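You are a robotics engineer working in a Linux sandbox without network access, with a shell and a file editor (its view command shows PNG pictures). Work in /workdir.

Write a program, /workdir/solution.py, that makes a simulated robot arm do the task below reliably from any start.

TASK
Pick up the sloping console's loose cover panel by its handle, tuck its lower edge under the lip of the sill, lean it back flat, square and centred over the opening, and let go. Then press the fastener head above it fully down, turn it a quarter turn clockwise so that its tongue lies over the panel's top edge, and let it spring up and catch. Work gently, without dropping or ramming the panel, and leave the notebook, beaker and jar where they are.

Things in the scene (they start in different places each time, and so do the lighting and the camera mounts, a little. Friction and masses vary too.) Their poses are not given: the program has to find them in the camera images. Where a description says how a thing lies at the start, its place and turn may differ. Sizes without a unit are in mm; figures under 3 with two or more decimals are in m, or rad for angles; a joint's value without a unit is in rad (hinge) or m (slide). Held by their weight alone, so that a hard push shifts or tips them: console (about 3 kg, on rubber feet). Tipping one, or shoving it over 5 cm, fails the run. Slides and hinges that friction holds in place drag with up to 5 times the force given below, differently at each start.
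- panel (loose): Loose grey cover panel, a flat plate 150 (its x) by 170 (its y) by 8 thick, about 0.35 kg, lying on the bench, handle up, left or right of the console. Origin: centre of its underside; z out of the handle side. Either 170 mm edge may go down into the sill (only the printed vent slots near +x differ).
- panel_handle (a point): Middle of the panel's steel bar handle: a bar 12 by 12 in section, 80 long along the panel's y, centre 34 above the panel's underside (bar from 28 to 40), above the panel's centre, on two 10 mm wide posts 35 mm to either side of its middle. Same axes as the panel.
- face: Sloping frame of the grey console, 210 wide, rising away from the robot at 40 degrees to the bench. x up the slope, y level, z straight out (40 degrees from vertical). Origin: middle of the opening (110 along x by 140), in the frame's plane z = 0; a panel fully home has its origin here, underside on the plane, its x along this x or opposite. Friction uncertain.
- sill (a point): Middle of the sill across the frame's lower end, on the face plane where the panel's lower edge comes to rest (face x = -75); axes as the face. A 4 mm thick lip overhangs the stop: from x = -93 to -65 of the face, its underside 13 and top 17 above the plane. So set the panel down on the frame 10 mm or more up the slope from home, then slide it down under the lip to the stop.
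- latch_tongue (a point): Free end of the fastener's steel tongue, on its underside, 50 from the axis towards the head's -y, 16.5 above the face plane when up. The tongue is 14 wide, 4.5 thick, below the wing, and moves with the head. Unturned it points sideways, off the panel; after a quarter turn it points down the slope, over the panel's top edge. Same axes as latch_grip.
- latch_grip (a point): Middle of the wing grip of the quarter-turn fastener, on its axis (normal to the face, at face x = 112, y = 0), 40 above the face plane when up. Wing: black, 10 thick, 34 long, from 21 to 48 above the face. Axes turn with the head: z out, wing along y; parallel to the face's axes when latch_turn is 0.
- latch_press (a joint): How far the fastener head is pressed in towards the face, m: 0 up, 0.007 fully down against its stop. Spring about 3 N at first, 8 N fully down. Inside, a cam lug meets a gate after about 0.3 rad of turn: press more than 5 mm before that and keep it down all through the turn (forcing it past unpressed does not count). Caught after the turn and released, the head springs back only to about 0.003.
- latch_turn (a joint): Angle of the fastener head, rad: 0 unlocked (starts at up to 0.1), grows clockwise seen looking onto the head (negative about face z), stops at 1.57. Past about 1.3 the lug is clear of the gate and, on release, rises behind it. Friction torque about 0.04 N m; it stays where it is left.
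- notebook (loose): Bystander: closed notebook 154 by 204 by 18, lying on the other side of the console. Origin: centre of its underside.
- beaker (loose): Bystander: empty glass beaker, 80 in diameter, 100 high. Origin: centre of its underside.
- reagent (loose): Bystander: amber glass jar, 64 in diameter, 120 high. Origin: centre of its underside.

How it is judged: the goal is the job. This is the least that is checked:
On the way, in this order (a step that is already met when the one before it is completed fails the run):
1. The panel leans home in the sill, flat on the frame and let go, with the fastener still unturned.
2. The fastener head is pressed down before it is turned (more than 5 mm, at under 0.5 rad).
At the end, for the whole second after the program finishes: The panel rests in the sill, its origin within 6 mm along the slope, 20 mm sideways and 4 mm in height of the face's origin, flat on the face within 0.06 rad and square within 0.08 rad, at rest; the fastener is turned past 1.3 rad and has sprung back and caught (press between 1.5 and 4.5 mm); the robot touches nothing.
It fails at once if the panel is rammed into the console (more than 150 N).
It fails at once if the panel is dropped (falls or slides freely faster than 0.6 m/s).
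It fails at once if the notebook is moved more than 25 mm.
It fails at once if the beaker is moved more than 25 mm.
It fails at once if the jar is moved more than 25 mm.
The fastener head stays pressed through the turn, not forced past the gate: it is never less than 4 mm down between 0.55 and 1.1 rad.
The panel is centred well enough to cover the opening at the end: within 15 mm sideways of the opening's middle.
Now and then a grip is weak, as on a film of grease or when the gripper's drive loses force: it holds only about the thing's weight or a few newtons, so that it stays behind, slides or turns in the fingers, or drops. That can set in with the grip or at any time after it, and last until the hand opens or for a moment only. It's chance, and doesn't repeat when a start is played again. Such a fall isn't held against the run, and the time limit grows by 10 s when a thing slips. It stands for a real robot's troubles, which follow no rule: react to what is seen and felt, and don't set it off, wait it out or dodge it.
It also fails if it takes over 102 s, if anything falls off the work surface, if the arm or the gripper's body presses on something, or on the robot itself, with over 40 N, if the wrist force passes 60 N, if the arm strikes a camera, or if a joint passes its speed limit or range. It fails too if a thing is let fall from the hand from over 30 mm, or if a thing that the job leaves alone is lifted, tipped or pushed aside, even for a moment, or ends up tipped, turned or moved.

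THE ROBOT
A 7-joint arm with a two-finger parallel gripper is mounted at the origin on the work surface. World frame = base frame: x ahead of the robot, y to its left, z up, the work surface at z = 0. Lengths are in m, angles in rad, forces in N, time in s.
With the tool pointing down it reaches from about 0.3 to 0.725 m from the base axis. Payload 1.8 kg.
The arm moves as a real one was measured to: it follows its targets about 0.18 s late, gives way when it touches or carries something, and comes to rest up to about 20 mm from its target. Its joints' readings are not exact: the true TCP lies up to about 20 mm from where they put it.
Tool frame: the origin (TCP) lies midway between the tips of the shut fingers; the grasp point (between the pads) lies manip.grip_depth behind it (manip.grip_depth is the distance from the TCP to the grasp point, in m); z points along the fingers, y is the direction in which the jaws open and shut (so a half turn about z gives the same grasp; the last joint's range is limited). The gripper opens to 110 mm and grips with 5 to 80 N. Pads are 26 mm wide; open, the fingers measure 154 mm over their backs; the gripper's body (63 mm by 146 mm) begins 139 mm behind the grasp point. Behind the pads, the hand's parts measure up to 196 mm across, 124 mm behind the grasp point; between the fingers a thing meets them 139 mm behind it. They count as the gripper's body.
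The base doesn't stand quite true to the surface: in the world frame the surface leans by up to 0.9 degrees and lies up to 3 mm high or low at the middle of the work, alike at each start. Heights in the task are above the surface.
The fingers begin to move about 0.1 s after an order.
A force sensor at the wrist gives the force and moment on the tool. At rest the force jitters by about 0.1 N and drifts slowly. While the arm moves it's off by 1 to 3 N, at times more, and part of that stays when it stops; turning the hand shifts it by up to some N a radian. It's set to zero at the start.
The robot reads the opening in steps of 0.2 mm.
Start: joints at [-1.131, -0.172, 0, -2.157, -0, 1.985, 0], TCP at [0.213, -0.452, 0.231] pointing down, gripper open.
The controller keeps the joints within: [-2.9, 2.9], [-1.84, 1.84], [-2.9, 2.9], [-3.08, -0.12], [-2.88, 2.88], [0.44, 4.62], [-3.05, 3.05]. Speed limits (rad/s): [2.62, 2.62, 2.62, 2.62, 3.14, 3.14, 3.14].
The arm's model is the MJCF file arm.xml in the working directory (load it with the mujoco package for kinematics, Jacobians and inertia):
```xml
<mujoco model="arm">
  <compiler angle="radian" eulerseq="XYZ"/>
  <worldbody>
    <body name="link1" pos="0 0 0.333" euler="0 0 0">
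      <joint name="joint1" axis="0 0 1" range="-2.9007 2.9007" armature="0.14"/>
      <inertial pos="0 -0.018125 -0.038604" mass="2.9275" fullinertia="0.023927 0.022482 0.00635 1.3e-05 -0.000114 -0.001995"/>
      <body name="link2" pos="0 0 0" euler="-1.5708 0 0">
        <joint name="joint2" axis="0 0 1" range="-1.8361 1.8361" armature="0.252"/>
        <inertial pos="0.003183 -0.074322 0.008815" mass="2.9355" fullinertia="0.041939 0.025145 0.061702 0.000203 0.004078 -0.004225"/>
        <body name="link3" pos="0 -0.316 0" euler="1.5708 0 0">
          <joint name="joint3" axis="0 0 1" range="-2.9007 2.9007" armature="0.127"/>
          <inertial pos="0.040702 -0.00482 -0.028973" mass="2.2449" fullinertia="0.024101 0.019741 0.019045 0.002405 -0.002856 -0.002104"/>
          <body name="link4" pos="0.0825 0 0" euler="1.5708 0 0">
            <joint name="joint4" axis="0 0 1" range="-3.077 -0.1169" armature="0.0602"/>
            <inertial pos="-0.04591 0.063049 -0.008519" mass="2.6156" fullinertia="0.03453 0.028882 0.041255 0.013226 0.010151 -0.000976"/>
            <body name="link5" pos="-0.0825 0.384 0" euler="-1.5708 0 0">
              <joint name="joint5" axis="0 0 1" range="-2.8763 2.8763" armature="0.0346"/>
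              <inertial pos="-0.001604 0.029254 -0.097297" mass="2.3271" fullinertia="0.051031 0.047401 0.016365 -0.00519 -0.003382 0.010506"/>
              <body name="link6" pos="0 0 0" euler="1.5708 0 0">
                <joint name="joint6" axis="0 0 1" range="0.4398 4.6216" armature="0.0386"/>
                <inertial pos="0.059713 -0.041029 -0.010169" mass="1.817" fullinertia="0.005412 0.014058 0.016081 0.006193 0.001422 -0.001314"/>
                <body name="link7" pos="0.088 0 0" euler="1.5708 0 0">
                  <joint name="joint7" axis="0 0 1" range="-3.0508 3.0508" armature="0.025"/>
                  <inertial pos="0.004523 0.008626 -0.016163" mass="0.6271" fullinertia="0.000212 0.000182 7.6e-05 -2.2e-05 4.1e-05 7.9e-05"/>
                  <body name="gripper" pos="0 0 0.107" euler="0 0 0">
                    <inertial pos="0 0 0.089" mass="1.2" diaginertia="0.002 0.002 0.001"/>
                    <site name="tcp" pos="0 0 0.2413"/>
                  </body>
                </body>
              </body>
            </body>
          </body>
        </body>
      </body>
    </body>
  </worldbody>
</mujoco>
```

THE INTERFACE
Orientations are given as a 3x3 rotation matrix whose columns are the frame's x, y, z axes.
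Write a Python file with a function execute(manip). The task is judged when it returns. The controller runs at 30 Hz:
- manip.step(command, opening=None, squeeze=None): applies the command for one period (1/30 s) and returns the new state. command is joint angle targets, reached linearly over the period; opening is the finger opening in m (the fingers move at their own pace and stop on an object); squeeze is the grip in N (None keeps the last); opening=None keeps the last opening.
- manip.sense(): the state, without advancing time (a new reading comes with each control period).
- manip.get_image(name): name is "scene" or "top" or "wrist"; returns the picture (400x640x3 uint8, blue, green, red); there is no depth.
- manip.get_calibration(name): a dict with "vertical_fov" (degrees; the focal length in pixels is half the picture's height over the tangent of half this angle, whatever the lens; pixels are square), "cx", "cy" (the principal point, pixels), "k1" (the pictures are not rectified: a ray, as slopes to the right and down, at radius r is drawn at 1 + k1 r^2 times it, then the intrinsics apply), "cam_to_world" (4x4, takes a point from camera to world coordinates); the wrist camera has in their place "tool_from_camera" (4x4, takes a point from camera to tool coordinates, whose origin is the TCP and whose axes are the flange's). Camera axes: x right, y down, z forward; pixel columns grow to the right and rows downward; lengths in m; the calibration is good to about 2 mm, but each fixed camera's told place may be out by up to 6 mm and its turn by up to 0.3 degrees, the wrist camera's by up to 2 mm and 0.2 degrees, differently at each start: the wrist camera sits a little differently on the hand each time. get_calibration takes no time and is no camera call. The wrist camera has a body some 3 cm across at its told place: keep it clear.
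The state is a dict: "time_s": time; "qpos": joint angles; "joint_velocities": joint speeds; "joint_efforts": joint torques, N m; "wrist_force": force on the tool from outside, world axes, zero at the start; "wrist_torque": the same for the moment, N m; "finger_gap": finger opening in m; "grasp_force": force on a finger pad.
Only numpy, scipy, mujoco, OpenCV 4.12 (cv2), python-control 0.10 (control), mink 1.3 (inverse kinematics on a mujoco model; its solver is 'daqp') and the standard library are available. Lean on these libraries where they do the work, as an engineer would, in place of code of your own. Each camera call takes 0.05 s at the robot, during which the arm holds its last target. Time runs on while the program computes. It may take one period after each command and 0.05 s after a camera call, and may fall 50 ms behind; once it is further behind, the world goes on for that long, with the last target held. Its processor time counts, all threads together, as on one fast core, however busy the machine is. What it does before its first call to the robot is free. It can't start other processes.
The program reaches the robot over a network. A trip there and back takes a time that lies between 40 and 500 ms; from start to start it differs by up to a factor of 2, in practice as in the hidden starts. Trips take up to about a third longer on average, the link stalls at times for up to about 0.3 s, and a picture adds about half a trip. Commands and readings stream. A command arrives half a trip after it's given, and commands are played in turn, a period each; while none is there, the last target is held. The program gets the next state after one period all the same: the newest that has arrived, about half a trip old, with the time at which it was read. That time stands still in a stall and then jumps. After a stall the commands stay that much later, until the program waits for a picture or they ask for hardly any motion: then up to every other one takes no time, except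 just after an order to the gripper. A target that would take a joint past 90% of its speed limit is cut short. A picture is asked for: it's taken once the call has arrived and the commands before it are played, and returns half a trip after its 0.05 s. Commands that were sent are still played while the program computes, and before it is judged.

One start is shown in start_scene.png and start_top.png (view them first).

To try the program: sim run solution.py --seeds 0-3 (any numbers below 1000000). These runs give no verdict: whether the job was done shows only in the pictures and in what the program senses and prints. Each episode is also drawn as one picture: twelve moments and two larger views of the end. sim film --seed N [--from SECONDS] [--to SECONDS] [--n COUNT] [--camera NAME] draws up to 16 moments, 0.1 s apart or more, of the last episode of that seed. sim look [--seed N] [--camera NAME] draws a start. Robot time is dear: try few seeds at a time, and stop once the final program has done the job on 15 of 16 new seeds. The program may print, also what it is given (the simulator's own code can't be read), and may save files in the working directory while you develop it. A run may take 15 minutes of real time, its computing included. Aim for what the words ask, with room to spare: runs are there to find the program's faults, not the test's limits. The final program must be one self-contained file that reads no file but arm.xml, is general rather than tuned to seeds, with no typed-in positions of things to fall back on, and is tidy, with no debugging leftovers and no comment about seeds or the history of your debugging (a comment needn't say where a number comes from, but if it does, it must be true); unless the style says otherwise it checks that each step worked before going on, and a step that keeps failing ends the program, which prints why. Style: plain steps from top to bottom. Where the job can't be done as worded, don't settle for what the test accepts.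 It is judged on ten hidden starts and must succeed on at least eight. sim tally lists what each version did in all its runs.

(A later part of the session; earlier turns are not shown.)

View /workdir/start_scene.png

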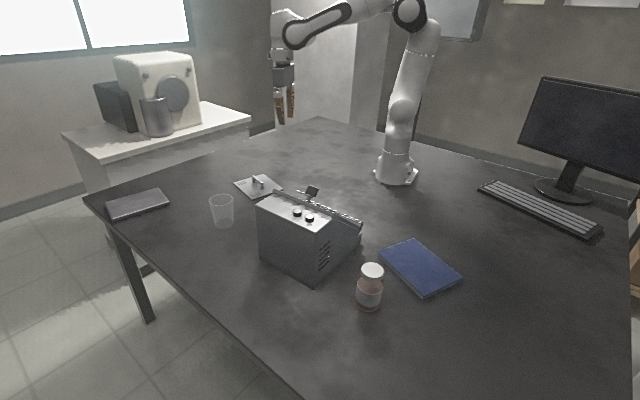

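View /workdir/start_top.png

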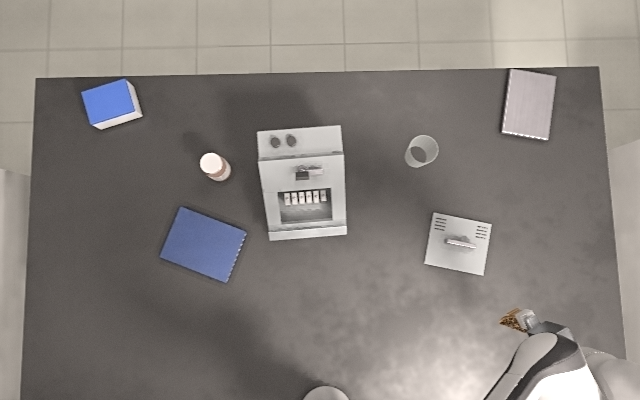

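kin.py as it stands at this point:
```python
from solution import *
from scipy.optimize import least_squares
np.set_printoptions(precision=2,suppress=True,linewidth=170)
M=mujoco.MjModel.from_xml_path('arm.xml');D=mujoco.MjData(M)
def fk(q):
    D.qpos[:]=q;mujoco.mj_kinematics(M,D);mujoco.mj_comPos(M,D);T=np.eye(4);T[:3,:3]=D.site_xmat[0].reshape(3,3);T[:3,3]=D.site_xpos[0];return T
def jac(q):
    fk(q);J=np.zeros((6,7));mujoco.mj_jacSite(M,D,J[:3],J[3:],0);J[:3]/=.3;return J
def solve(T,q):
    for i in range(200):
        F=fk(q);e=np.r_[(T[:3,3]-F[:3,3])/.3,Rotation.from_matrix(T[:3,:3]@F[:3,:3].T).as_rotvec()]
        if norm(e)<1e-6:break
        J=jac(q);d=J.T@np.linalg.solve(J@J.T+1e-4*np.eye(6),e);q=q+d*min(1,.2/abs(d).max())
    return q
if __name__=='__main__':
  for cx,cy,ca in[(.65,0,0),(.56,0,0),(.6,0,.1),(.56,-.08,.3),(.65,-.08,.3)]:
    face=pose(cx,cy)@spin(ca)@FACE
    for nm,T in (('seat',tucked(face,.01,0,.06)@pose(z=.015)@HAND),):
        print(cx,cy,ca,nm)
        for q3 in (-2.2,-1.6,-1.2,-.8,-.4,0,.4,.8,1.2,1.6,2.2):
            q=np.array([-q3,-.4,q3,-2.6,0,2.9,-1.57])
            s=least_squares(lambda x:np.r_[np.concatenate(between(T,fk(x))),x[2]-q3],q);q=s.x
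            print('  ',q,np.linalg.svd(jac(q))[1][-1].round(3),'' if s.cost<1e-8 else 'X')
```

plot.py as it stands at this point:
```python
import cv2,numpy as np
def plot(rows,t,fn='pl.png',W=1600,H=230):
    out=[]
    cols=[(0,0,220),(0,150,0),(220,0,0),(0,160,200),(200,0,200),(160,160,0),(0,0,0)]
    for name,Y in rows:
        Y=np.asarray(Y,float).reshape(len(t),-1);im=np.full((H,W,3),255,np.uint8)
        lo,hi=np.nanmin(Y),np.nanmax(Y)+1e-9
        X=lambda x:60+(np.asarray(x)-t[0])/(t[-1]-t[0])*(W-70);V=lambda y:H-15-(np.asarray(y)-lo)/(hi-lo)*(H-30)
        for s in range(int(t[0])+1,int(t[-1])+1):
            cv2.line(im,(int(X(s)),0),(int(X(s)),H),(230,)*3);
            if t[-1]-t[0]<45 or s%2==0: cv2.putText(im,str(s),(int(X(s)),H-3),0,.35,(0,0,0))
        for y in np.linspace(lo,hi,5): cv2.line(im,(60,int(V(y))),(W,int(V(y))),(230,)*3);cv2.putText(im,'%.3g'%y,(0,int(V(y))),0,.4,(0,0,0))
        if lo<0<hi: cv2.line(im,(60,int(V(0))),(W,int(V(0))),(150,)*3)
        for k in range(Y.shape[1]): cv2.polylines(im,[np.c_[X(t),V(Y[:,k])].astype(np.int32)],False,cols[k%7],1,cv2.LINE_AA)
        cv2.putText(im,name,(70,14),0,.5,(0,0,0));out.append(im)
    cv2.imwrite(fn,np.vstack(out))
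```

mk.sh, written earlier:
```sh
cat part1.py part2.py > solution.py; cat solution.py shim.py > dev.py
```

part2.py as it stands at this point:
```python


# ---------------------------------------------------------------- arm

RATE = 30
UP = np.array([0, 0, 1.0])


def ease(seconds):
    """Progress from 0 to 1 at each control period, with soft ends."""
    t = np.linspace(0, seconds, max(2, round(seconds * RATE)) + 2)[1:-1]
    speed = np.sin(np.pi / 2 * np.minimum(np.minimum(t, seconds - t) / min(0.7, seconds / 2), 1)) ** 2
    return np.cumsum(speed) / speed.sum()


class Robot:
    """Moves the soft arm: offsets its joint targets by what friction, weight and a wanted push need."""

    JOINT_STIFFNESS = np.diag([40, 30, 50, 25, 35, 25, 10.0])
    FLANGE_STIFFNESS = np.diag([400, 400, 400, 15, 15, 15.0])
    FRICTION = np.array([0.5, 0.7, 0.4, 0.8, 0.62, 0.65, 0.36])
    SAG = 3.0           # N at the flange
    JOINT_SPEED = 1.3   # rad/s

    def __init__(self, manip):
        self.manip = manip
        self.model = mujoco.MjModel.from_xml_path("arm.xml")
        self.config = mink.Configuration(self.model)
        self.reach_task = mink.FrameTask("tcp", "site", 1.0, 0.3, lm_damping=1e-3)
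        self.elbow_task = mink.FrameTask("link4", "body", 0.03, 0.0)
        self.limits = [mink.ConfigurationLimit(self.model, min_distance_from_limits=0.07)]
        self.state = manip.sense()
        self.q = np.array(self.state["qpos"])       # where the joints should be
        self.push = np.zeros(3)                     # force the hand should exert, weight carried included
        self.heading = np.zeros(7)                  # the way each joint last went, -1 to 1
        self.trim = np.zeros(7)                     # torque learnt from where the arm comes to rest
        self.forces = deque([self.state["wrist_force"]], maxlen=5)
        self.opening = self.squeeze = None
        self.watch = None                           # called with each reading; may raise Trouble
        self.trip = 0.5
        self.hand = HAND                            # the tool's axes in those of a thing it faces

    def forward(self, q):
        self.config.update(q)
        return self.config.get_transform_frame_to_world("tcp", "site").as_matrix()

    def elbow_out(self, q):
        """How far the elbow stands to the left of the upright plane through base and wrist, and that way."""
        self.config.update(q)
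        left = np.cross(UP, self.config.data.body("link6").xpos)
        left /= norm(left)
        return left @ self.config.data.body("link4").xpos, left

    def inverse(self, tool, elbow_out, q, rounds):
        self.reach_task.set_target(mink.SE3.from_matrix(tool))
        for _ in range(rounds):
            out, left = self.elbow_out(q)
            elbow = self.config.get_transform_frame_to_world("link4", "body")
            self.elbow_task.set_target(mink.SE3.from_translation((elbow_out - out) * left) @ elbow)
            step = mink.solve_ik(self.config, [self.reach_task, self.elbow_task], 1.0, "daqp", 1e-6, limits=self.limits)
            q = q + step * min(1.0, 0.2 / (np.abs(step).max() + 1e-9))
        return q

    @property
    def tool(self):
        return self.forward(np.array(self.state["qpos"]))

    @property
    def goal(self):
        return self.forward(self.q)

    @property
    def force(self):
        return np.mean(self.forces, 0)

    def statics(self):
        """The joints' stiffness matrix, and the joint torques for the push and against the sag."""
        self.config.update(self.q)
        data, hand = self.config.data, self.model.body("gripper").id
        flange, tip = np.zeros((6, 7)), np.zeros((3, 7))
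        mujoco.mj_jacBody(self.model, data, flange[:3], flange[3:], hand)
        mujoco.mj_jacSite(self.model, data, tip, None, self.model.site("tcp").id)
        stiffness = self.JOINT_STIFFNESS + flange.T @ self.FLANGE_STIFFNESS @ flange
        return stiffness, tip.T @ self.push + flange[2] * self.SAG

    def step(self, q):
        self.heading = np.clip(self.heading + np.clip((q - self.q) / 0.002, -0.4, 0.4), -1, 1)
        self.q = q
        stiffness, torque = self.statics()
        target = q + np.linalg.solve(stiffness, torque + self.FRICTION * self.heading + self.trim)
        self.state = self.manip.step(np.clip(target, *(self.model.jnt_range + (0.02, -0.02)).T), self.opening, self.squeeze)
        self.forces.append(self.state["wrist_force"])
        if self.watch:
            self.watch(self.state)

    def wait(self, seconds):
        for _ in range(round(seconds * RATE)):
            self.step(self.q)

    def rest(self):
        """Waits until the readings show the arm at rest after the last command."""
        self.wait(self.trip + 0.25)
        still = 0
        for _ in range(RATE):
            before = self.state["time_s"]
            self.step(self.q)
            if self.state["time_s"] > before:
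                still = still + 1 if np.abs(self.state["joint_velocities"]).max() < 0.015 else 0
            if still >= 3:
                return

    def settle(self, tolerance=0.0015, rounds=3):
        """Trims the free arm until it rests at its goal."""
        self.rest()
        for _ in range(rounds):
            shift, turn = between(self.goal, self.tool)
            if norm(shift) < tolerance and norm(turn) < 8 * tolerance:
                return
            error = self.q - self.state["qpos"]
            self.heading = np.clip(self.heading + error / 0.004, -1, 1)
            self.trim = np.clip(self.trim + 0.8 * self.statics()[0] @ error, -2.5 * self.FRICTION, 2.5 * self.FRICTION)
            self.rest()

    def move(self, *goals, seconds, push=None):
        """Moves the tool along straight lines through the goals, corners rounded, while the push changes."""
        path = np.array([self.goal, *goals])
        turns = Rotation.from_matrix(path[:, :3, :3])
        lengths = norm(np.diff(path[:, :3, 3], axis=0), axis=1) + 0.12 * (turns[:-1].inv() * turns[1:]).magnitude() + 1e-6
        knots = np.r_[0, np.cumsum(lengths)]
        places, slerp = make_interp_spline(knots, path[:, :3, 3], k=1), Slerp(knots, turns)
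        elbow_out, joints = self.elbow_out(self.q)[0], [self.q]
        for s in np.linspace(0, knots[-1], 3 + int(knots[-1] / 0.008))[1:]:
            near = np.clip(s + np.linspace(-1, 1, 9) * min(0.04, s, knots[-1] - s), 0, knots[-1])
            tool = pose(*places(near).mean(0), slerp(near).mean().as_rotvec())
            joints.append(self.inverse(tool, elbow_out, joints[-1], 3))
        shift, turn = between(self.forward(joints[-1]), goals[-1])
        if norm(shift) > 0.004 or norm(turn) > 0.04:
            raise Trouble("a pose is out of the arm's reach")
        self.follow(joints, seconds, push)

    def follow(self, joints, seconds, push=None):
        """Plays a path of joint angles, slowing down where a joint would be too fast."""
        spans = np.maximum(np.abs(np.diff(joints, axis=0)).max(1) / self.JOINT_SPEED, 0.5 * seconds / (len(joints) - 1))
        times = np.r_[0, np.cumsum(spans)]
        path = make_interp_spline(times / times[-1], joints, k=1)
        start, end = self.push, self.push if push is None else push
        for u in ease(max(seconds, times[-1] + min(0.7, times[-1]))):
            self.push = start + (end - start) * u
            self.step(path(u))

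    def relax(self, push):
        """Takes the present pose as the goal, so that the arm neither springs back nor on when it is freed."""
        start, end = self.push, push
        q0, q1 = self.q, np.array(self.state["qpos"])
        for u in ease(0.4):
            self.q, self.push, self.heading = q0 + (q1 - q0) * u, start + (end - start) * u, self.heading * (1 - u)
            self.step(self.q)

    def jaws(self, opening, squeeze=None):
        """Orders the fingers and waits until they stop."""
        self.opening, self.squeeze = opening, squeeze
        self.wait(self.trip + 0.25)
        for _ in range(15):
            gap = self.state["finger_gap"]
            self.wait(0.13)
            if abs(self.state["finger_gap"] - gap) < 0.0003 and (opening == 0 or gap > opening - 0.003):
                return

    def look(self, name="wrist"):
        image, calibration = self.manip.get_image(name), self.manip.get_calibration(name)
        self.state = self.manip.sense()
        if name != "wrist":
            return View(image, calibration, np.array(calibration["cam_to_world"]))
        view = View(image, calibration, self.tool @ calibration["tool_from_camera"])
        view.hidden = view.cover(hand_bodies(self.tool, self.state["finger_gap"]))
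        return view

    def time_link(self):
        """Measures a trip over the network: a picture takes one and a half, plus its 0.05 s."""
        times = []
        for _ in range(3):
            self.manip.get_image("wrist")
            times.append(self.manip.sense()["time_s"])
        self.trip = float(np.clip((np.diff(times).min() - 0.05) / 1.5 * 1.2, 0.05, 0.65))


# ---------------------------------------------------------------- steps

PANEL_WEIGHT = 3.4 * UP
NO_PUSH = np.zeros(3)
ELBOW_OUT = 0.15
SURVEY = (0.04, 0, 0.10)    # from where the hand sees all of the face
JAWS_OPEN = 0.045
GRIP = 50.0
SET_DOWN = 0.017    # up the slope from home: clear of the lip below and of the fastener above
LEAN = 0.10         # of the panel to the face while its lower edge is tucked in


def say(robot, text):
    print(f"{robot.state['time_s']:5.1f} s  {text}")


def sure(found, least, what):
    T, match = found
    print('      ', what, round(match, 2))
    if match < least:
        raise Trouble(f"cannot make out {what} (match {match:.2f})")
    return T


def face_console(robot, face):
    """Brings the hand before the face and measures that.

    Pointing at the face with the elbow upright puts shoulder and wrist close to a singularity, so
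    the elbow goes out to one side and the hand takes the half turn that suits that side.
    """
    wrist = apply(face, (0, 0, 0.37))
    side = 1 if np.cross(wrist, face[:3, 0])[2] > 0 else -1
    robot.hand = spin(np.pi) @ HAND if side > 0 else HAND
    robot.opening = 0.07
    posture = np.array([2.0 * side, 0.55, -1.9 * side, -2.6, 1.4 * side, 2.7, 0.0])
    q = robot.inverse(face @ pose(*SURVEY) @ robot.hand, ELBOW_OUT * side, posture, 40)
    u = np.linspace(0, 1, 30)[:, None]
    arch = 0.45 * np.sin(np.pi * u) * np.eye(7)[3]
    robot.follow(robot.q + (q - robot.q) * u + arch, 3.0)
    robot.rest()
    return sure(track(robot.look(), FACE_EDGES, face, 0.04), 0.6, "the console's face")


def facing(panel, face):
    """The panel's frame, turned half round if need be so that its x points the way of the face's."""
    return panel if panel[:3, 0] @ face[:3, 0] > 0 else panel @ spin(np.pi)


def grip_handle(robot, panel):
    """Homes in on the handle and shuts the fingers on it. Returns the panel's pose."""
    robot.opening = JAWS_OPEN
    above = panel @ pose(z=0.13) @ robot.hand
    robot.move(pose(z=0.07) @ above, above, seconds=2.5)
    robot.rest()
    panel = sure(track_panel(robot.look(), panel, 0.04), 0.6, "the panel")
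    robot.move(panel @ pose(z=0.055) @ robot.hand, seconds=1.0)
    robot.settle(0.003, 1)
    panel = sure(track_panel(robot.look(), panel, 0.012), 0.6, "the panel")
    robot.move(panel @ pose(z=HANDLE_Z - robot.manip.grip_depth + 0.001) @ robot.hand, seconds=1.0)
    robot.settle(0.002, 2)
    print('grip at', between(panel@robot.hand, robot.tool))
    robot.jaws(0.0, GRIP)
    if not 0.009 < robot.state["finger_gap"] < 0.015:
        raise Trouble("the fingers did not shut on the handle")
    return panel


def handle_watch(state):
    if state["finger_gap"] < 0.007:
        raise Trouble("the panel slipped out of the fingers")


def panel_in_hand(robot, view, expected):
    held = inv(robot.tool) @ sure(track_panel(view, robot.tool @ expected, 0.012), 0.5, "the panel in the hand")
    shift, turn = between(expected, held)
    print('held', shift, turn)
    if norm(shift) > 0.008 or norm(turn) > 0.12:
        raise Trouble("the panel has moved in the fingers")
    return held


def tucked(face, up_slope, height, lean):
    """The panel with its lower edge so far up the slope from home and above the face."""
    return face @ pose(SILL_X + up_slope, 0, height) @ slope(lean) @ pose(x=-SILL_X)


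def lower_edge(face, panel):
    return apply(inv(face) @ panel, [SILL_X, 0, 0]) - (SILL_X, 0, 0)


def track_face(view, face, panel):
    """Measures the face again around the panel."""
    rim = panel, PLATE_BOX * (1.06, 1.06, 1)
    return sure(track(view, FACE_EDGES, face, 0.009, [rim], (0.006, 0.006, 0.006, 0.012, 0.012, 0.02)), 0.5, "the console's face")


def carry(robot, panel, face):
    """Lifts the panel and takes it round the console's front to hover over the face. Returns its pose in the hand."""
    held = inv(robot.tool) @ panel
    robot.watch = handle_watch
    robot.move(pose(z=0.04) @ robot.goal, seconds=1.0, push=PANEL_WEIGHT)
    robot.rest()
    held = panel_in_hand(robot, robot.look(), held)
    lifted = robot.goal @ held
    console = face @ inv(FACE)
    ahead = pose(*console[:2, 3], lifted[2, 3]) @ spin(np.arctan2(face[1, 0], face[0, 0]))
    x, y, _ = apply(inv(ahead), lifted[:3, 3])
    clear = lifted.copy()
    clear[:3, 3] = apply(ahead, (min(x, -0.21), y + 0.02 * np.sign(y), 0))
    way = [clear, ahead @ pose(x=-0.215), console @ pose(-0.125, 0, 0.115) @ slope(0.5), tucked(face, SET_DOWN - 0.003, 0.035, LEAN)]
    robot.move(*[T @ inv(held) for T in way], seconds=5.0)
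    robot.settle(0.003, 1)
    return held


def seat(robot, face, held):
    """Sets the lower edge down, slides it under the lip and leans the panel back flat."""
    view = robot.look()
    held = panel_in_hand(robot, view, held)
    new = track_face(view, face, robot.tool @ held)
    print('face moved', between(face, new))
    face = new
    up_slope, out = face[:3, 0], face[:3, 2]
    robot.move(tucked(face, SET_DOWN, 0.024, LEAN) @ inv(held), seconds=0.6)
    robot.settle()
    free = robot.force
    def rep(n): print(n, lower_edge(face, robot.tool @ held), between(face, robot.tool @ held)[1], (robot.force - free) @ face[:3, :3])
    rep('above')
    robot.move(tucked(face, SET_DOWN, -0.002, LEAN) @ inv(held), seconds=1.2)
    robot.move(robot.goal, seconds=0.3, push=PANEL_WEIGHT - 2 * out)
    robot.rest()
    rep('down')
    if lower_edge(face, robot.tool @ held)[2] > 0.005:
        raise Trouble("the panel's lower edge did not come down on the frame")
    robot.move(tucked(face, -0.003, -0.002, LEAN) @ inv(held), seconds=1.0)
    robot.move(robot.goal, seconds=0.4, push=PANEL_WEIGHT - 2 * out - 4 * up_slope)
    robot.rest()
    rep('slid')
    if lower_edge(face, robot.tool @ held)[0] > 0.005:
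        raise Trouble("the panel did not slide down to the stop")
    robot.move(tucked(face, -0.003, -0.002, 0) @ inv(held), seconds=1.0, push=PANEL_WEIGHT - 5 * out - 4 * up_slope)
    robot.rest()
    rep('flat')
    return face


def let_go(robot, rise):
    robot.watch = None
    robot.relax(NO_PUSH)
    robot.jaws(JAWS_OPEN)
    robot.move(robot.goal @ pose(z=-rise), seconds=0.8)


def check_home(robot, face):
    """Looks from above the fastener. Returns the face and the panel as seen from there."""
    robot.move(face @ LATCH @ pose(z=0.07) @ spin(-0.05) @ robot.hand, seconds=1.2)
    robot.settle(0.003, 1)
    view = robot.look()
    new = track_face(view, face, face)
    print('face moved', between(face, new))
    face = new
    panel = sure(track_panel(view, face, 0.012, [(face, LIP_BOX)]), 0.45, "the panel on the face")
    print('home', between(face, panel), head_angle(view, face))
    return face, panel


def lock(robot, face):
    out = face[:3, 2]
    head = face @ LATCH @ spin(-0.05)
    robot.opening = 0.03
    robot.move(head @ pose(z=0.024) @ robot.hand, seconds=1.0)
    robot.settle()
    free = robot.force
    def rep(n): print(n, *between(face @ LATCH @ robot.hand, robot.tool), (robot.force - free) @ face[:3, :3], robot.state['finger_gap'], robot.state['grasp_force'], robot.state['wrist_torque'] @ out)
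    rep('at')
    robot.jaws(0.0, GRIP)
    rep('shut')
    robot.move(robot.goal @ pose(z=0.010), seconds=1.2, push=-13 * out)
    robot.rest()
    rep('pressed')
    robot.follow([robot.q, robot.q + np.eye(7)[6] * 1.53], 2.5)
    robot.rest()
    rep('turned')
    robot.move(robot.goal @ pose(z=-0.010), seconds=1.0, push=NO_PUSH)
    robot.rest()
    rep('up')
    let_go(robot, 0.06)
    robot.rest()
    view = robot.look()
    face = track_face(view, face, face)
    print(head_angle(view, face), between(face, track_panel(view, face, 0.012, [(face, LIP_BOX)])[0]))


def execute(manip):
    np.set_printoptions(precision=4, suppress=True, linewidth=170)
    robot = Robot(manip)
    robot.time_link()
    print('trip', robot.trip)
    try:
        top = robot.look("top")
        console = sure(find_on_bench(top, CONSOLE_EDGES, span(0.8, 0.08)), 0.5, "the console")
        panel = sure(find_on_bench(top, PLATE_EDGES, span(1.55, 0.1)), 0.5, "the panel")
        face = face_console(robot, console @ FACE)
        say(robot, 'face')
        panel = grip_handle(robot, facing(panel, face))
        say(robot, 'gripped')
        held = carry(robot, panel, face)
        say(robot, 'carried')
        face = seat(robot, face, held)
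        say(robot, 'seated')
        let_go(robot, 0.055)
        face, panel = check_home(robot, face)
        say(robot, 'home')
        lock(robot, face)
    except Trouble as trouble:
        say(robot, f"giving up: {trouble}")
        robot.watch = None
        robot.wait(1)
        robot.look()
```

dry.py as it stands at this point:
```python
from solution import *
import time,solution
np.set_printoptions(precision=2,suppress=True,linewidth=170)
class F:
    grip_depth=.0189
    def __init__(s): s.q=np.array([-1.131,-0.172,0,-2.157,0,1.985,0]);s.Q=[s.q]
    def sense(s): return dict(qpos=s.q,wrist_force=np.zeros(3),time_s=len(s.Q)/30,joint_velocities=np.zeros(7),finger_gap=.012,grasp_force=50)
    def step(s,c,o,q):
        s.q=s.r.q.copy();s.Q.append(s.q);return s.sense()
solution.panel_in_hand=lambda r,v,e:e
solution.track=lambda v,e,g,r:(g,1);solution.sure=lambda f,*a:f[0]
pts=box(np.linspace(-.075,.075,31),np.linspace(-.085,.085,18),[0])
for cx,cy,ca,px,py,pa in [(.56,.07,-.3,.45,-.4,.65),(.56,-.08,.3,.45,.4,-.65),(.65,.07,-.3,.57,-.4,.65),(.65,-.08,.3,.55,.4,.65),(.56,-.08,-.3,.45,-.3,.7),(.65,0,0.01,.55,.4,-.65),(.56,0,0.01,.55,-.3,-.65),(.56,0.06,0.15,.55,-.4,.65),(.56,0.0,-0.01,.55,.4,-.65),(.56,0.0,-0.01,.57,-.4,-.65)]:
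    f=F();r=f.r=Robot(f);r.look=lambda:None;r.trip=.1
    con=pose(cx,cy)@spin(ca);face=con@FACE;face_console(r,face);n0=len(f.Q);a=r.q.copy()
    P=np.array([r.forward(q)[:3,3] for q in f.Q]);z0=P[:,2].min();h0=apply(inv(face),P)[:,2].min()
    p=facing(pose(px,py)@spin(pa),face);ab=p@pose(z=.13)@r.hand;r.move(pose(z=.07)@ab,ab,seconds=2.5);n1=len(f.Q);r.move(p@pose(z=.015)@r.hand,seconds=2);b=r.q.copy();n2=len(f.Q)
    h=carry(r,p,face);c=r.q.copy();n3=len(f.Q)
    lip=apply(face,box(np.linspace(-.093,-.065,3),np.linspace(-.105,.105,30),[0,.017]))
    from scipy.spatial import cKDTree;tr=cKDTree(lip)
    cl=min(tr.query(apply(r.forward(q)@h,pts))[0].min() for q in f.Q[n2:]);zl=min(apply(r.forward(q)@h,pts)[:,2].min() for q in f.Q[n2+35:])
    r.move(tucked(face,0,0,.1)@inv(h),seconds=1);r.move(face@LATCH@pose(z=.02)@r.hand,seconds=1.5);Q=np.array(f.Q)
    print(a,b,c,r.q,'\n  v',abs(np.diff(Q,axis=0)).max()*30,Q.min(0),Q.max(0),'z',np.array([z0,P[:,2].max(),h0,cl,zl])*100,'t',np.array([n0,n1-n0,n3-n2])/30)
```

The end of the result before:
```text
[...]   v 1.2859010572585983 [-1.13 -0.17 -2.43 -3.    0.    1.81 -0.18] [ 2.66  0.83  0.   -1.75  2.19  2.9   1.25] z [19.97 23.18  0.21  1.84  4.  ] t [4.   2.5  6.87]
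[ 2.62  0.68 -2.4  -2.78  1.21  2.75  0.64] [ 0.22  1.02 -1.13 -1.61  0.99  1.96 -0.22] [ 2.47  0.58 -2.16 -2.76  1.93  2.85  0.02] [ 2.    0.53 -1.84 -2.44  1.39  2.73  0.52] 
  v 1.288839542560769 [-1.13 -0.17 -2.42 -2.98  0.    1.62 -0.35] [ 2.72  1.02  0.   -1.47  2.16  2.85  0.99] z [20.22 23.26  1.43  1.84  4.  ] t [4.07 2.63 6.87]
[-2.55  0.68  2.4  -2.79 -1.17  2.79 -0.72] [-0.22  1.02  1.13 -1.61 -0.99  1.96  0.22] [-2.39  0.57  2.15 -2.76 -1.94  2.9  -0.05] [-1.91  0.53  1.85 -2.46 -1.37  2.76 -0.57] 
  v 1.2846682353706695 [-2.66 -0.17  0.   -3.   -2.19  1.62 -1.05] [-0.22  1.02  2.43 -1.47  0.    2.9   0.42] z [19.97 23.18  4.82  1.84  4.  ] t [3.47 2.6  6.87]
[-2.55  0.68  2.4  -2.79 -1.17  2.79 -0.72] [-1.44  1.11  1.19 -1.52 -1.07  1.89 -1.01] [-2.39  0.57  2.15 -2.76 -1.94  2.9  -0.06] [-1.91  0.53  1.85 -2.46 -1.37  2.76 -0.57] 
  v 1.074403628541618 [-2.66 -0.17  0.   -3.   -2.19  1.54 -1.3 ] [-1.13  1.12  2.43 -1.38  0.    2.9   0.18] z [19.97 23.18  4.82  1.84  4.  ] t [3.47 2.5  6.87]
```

```bash
cd /workdir; sed -i 's/arch = 0.45 \*/arch = 0.6 */' part2.py; sh mk.sh; sed -i 's/h0=apply(inv(face),P)\[:,2\].min()/h0=apply(inv(face),P);h0=h0[(abs(h0[:,1])<.18)\&(h0[:,0]<.2)][:,2].min()/' dry.py; python3 dry.py | grep -o "z \[.*"; time sim run dev.py --seeds 0-1
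```

```text
z [22.63 29.84  1.83  1.84  3.98] t [3.47 2.83 6.87]
z [22.63 30.08  8.57  1.84  3.98] t [3.57 2.87 6.87]
z [22.63 37.96  5.21  1.84  4.  ] t [3.47 2.8  6.87]
z [22.63 38.06  9.69  1.84  4.  ] t [3.47 2.5  6.87]
z [22.63 29.59  5.19  1.84  4.  ] t [3.47 2.53 6.87]
z [22.63 38.46  7.34  1.84  4.  ] t [3.63 2.5  6.87]
z [22.63 29.25  2.86  1.84  4.  ] t [4.   2.5  6.87]
z [22.63 29.56  3.45  1.84  4.  ] t [4.07 2.63 6.87]
z [22.63 29.25  7.73  1.84  4.  ] t [3.47 2.6  6.87]
z [22.63 29.25  7.73  1.84  4.  ] t [3.47 2.5  6.87]
seed 0: ran (43.58 s, 1.47 s of it while the program computed)
  peaks (forces smoothed over 0.04 s; joint_speed as a share of its limit): {'wrist_N': 28.42, 'joint_speed': 0.44}
  printed:
    trip 0.12663999999999997
           the console 1.0
           the panel 1.0
           the console's face 0.97
      5.1 s  face
           the panel 1.0
           the panel 1.0
    grip at (array([ 0.0013,  0.0012, -0.0153]), array([-0.004 ,  0.0055, -0.0012]))
     12.8 s  gripped
           the panel in the hand 1.0
    held [ 0.0018  0.0014 -0.0001] [0.0054 0.0018 0.0016]
     20.2 s  carried
           the panel in the hand 0.92
    held [-0.0004 -0.0003  0.0001] [-0.0018  0.0052  0.0008]
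           the console's face 0.92
    face moved (array([-0.0041,  0.0017, -0.0002]), array([0.009 , 0.0009, 0.0024]))
    above [ 0.0163 -0.0004  0.0234] [-0.0004 -0.097  -0.0023] [0. 0. 0.]
    down [ 0.0165  0.0011 -0.0011] [ 0.0044 -0.0964 -0.0013] [ 0.4718 -0.4914  4.5563]
    slid [ 0.002   0.0034 -0.0016] [ 0.0098 -0.1021 -0.0011] [ 6.0238 -0.5201  6.9015]
    flat [0.001  0.0027 0.0001] [ 0.0059 -0.0079 -0.0037] [ 4.6766 -2.1835 14.2065]
     26.9 s  seated
           the console's face 0.96
    face moved (array([ 0.0026, -0.0038,  0.005 ]), array([-0.0142, -0.0011, -0.0026]))
           the panel on the face 1.0
    home (array([ 0.0001,  0.0035, -0.0072]), array([ 0.    ,  0.0171, -0.0004])) (np.float64(-0.08305559045589034), 0.6016291008641494)
     31.3 s  home
    at [-0.0008 -0.0006 -0.0239] [ 0.0031 -0.0018  0.0488] [0. 0. 0.] 0.030019999999999998 0.0 -0.005830602147456578
    shut [-0.0008  0.0003 -0.0239] [ 0.0011 -0.0018  0.0469] [-0.2525 -0.828   2.16  ] 0.007584 49.97407704591751 0.1736088530089452
    pressed [-0.0012  0.0001 -0.0163] [ 0.0018 -0.0018  0.0439] [-1.23   -2.5655 21.5694] 0.007584 49.98486801981926 0.1779949063037367
    turned [ 0.0012 -0.0023 -0.0163] [ 0.0039 -0.0028  1.5693] [-3.7829 -0.9971 23.0312] 0.007584 49.97946113348007 0.12674593752842803
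    up [ 0.0013 -0.0022 -0.021 ] [ 0.0037 -0.0027  1.5723] [ 1.2267  4.7351 -8.8156] 0.007584 49.98033329844475 0.06664538753895932
           the console's face 1.0
    (np.float64(1.4431505405624787), 0.5077440408224827) (array([-0.0006,  0.0026,  0.0003]), array([-0.0051,  0.0118,  0.004 ]))
    LOG d/r1188.pkl
seed 1: ran (44.49 s, 1.41 s of it while the program computed)
  peaks (forces smoothed over 0.04 s; joint_speed as a share of its limit): {'wrist_N': 24.93, 'joint_speed': 0.5}
  printed:
    trip 0.14663999999999996
           the console 0.88
           the panel 1.0
           the console's face 0.97
      5.3 s  face
           the panel 1.0
           the panel 1.0
    grip at (array([-0.0003, -0.0003, -0.0169]), array([-0.0001,  0.0016, -0.0006]))
     13.4 s  gripped
           the panel in the hand 1.0
    held [ 0.0025  0.0012 -0.0002] [-0.0022  0.0008  0.0021]
     20.7 s  carried
           the panel in the hand 0.9
    held [-0.0005  0.0001 -0.0008] [-0.016   0.0229 -0.001 ]
           the console's face 0.89
    face moved (array([-0.002 ,  0.0026, -0.0014]), array([-0.0027,  0.0004, -0.0009]))
    above [ 0.0177 -0.0008  0.0235] [ 0.001  -0.1002  0.0018] [0. 0. 0.]
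    down [ 0.018  -0.0013 -0.0012] [-0.0014 -0.1004  0.0014] [0.3398 0.3061 3.4303]
    slid [ 0.0016 -0.004  -0.0018] [-0.0064 -0.1037  0.0011] [5.3664 0.3558 5.6104]
    flat [ 0.0019 -0.0048 -0.0012] [-0.0059 -0.0091  0.0035] [ 5.2094 -1.4631  4.4927]
     27.5 s  seated
           the console's face 0.93
    face moved (array([ 0.0033, -0.0043,  0.0025]), array([-0.0027,  0.002 ,  0.0007]))
           the panel on the face 0.95
    home (array([-0.0012, -0.0055, -0.0006]), array([ 0.0138,  0.0111, -0.0009])) (np.float64(-0.02890708196016714), 0.7361111111111112)
     32.0 s  home
    at [ 0.      0.0012 -0.024 ] [-0.0046  0.0001  0.0509] [0. 0. 0.] 0.030019999999999998 0.0 -0.03376222190131587
    shut [ 0.0001  0.0013 -0.0239] [-0.0047  0.0002  0.0483] [-1.9437  0.5008  2.2402] 0.007742 49.98669208411002 0.04741680794851376
    pressed [-0.0004  0.0013 -0.0164] [-0.0042 -0.      0.047 ] [-2.145   2.0869 21.6211] 0.007742 49.98821826346102 0.06653759044731945
    turned [-0.0005  0.0013 -0.0163] [-0.0034  0.003   1.5703] [-3.3886  3.5441 24.4449] 0.007742 49.987463023342684 0.17355124173371636
    up [-0.0004  0.0014 -0.0212] [-0.004   0.0034  1.5731] [ 0.8783 -2.1378 -7.693 ] 0.007742 49.9861491394563 0.16351405028552762
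           the console's face 0.94
    (np.float64(1.489891563216936), 0.6559793179921731) (array([-0.0005, -0.0057, -0.0016]), array([-0.0046, -0.0025,  0.0007]))
    LOG d/r1188.pkl
seed 0 drawn, picture: /workdir/pics/film_4_0.png
seed 1 drawn, picture: /workdir/pics/film_4_1.png
2 run

real	1m3.275s
user	0m0.039s
sys	0m0.013s
```

View /workdir/pics/film_4_0.png

```bash
cd /workdir; sed -i "s/name=.*/name='d\/r%05d.pkl'%(int(ims[0][1].astype(int).sum())%100000)/" shim.py; cat > vw.py <<'E'
import sys,pickle
from kin import *
from plot import plot
log,ims=pickle.load(open(sys.argv[1],'rb'))
t=np.array([s['time_s'] for c,o,s in log]);T=np.array([fk(s['qpos']) for c,o,s in log])
F=np.array([s['wrist_force'] for c,o,s in log])
plot([('pos',T[:,:3,3]),('F tool',np.einsum('nij,ni->nj',T[:,:3,:3],F)),('Mz',np.einsum('ni,ni->n',T[:,:3,2],[s['wrist_torque'] for c,o,s in log])),('gap',[min(s['finger_gap'],.02) for c,o,s in log]),('grasp',[s['grasp_force'] for c,o,s in log]),('v',[s['joint_velocities'] for c,o,s in log])],t,H=200)
I=[cv2.putText(i[1].copy(),'%.1f'%i[3]['time_s'],(5,20),0,.7,(0,255,255),2) for i in ims[3:]]
while len(I)%3:I.append(I[0]*0)
cv2.imwrite('m.png',np.vstack([np.hstack(I[i:i+3]) for i in range(0,len(I),3)]))
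E
python3 vw.py d/r1188.pkl
```

View /workdir/m.png

View /workdir/pl.png

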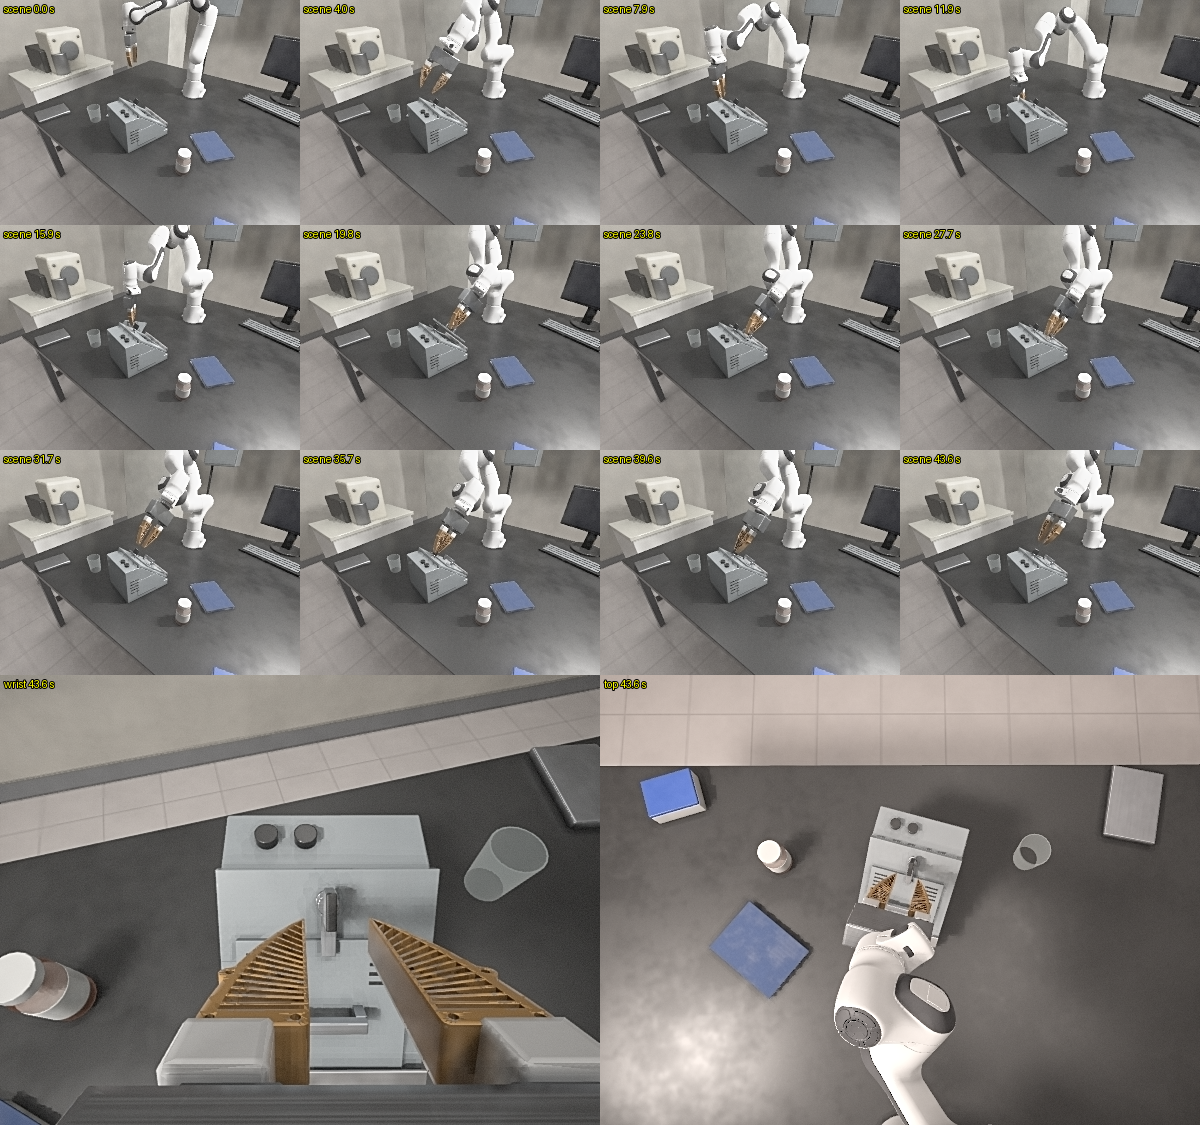

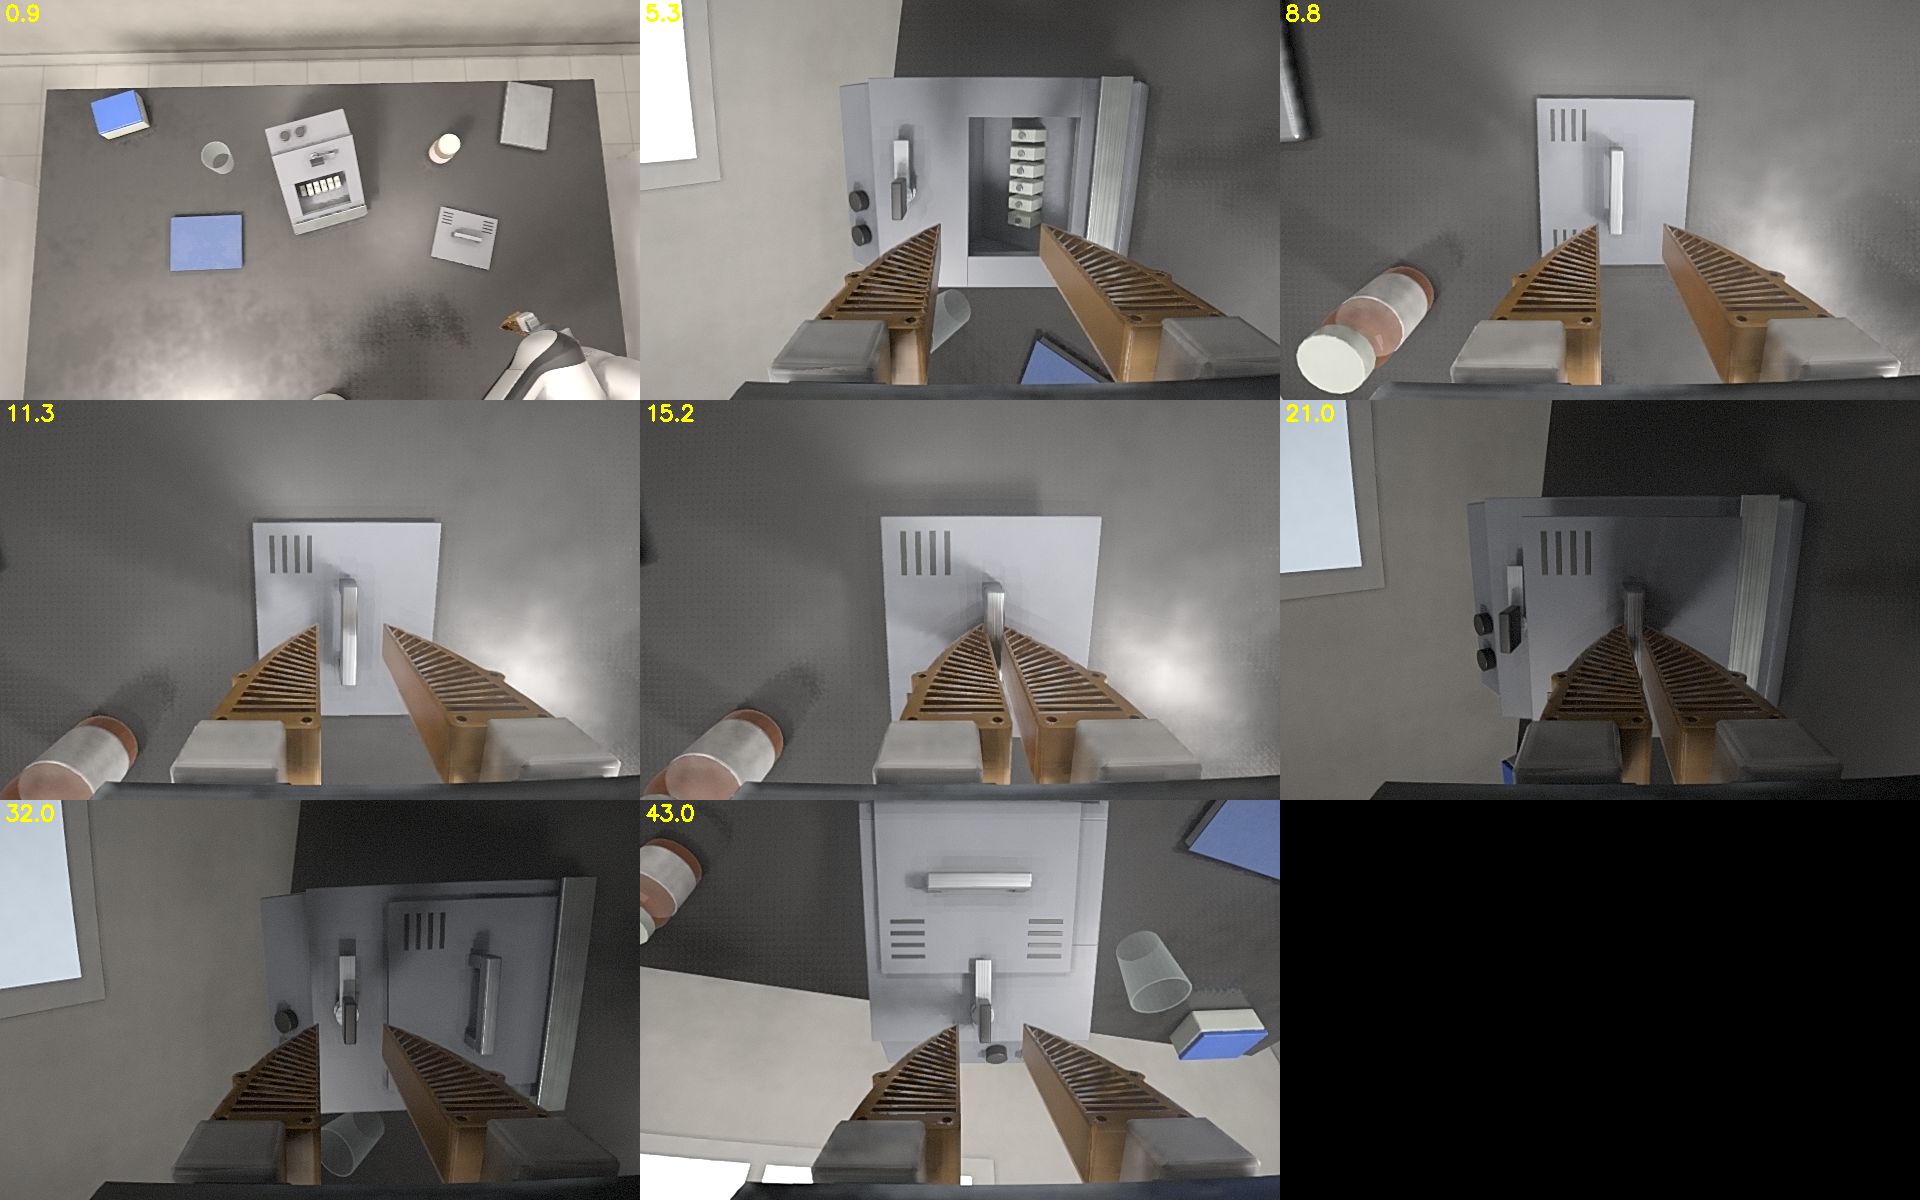

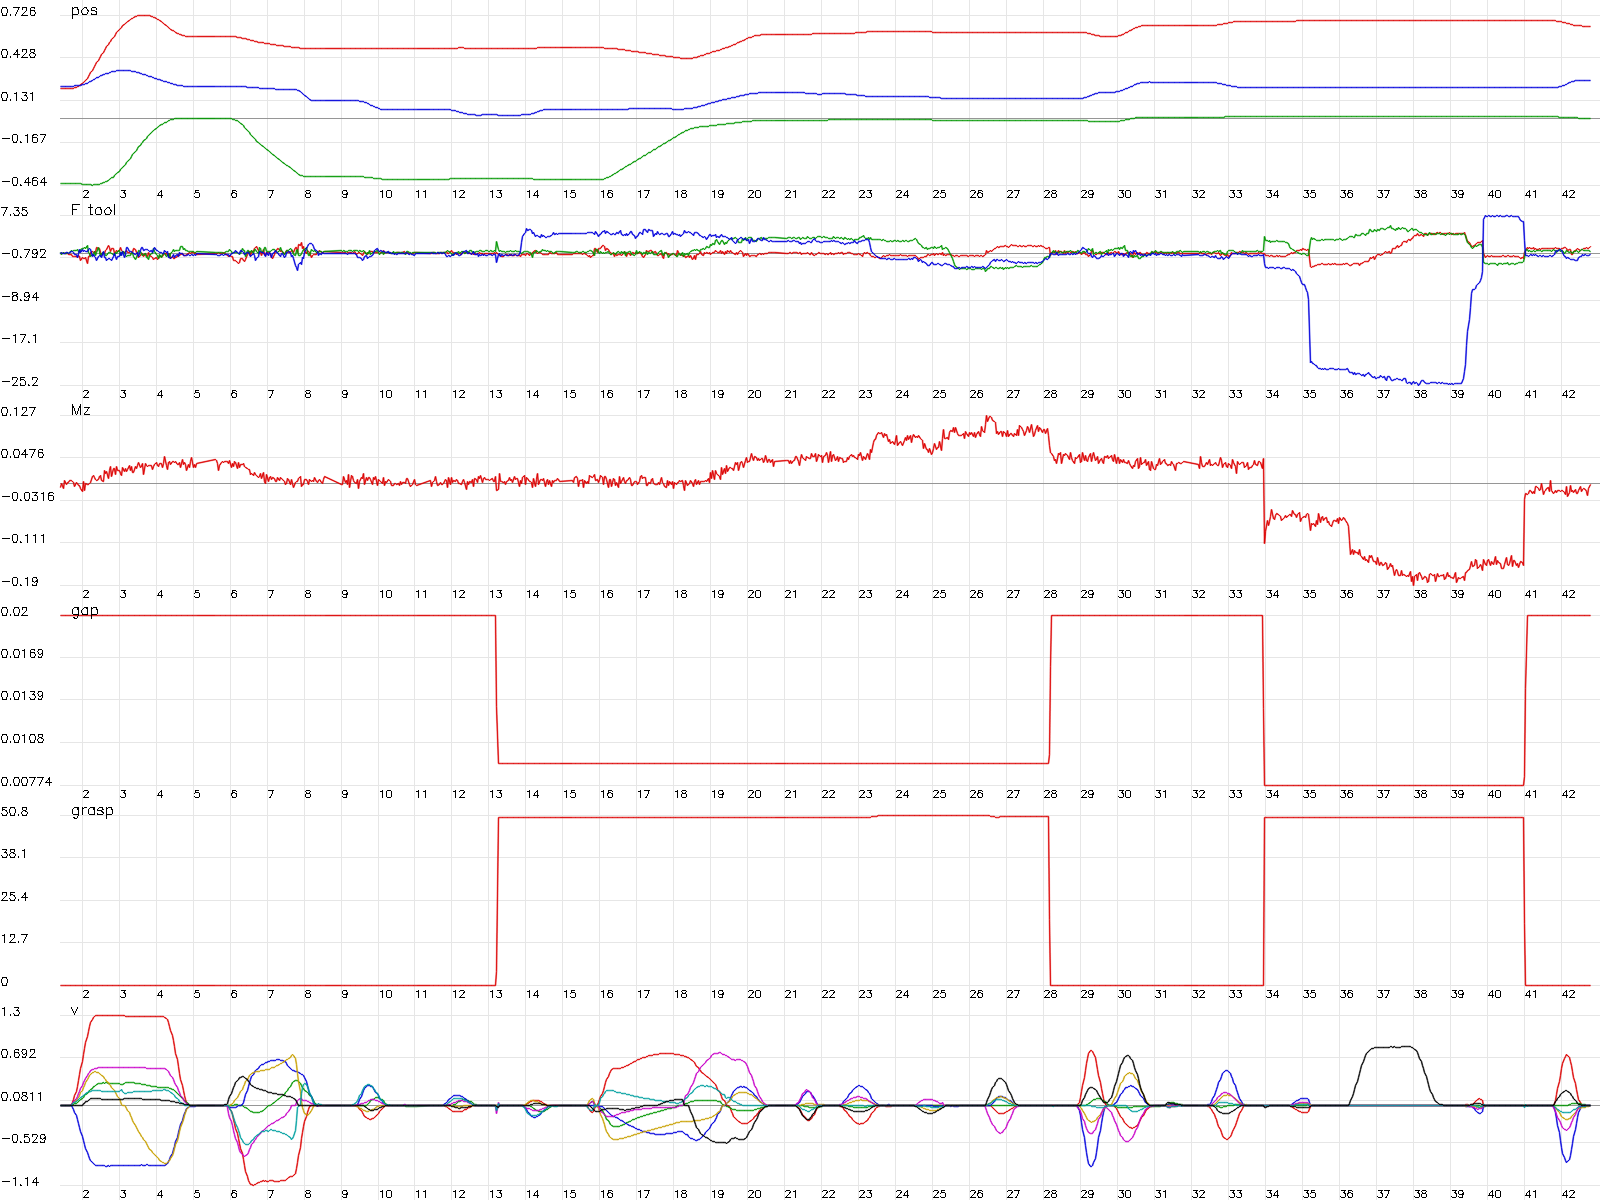

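```bash
cd /workdir; cat > arch.py <<'E'
from kin import *
from dry_f import F
from scipy.spatial import cKDTree
import itertools
surf=np.vstack([apply(FACE,box(np.linspace(-.09,.142,24),np.linspace(-.105,.105,22),[0])),apply(FACE@LATCH,WING_BOX),box(np.linspace(.1,.19,10),np.linspace(-.105,.105,22),[.215])]);tr=cKDTree(surf)
handp=np.vstack([box((-.013,.013),(-.04,.04),[0]),box((-.02,.02),(-.09,.09),[-.1]),box((-.03,.09),(-.09,.09),[-.2])])
r=Robot(F());q0=r.q;cases=[]
for cx,cy,ca in itertools.product((.56,.65),(-.08,0,.08),(-.3,-.1,.1,.3)):
    con=pose(cx,cy)@spin(ca);face=con@FACE;side=1 if np.cross(apply(face,(0,0,.37)),face[:3,0])[2]>0 else -1
    q=r.inverse(face@pose(*SURVEY)@(spin(np.pi)@HAND if side>0 else HAND),.15*side,np.array([2.0*side,0.55,-1.9*side,-2.6,1.4*side,2.7,0.0]),40);cases.append((con,q))
u=np.linspace(0,1,30)[:,None]
for a2,a4,a6 in [(0,.6,0),(0,.3,0),(0,0,0),(-.2,.1,0),(-.3,0,0),(-.3,.1,0),(-.3,.2,-.2),(-.2,.2,-.2),(-.25,.15,0)]:
    m=[];z=[]
    for con,q in cases:
        Q=q0+(q-q0)*u+np.sin(np.pi*u)*[0,a2,0,a4,0,a6,0];T=[fk(x) for x in Q]
        m.append(min(tr.query(apply(inv(con)@t,handp))[0].min() for t in T));z.append([min(t[2,3] for t in T),max(t[2,3] for t in T),max(norm(t[:2,3]) for t in T)])
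    print(a2,a4,a6,round(min(m),3),np.min(z,0)[0].round(2),np.max(z,0)[1:])
E
sed -n '1,9p' dry.py > dry_f.py; python3 arch.py
```

```text
0 0.6 0 0.017 0.23 [0.39 0.79]
0 0.3 0 0.005 0.12 [0.23 0.68]
0 0 0 0.006 0.01 [0.23 0.62]
-0.2 0.1 0 0.004 0.06 [0.24 0.62]
-0.3 0 0 0.001 0.03 [0.24 0.62]
-0.3 0.1 0 0.003 0.06 [0.28 0.62]
-0.3 0.2 -0.2 0.002 0.09 [0.31 0.62]
-0.2 0.2 -0.2 0.003 0.09 [0.26 0.62]
-0.25 0.15 0 0.003 0.08 [0.28 0.64]
```

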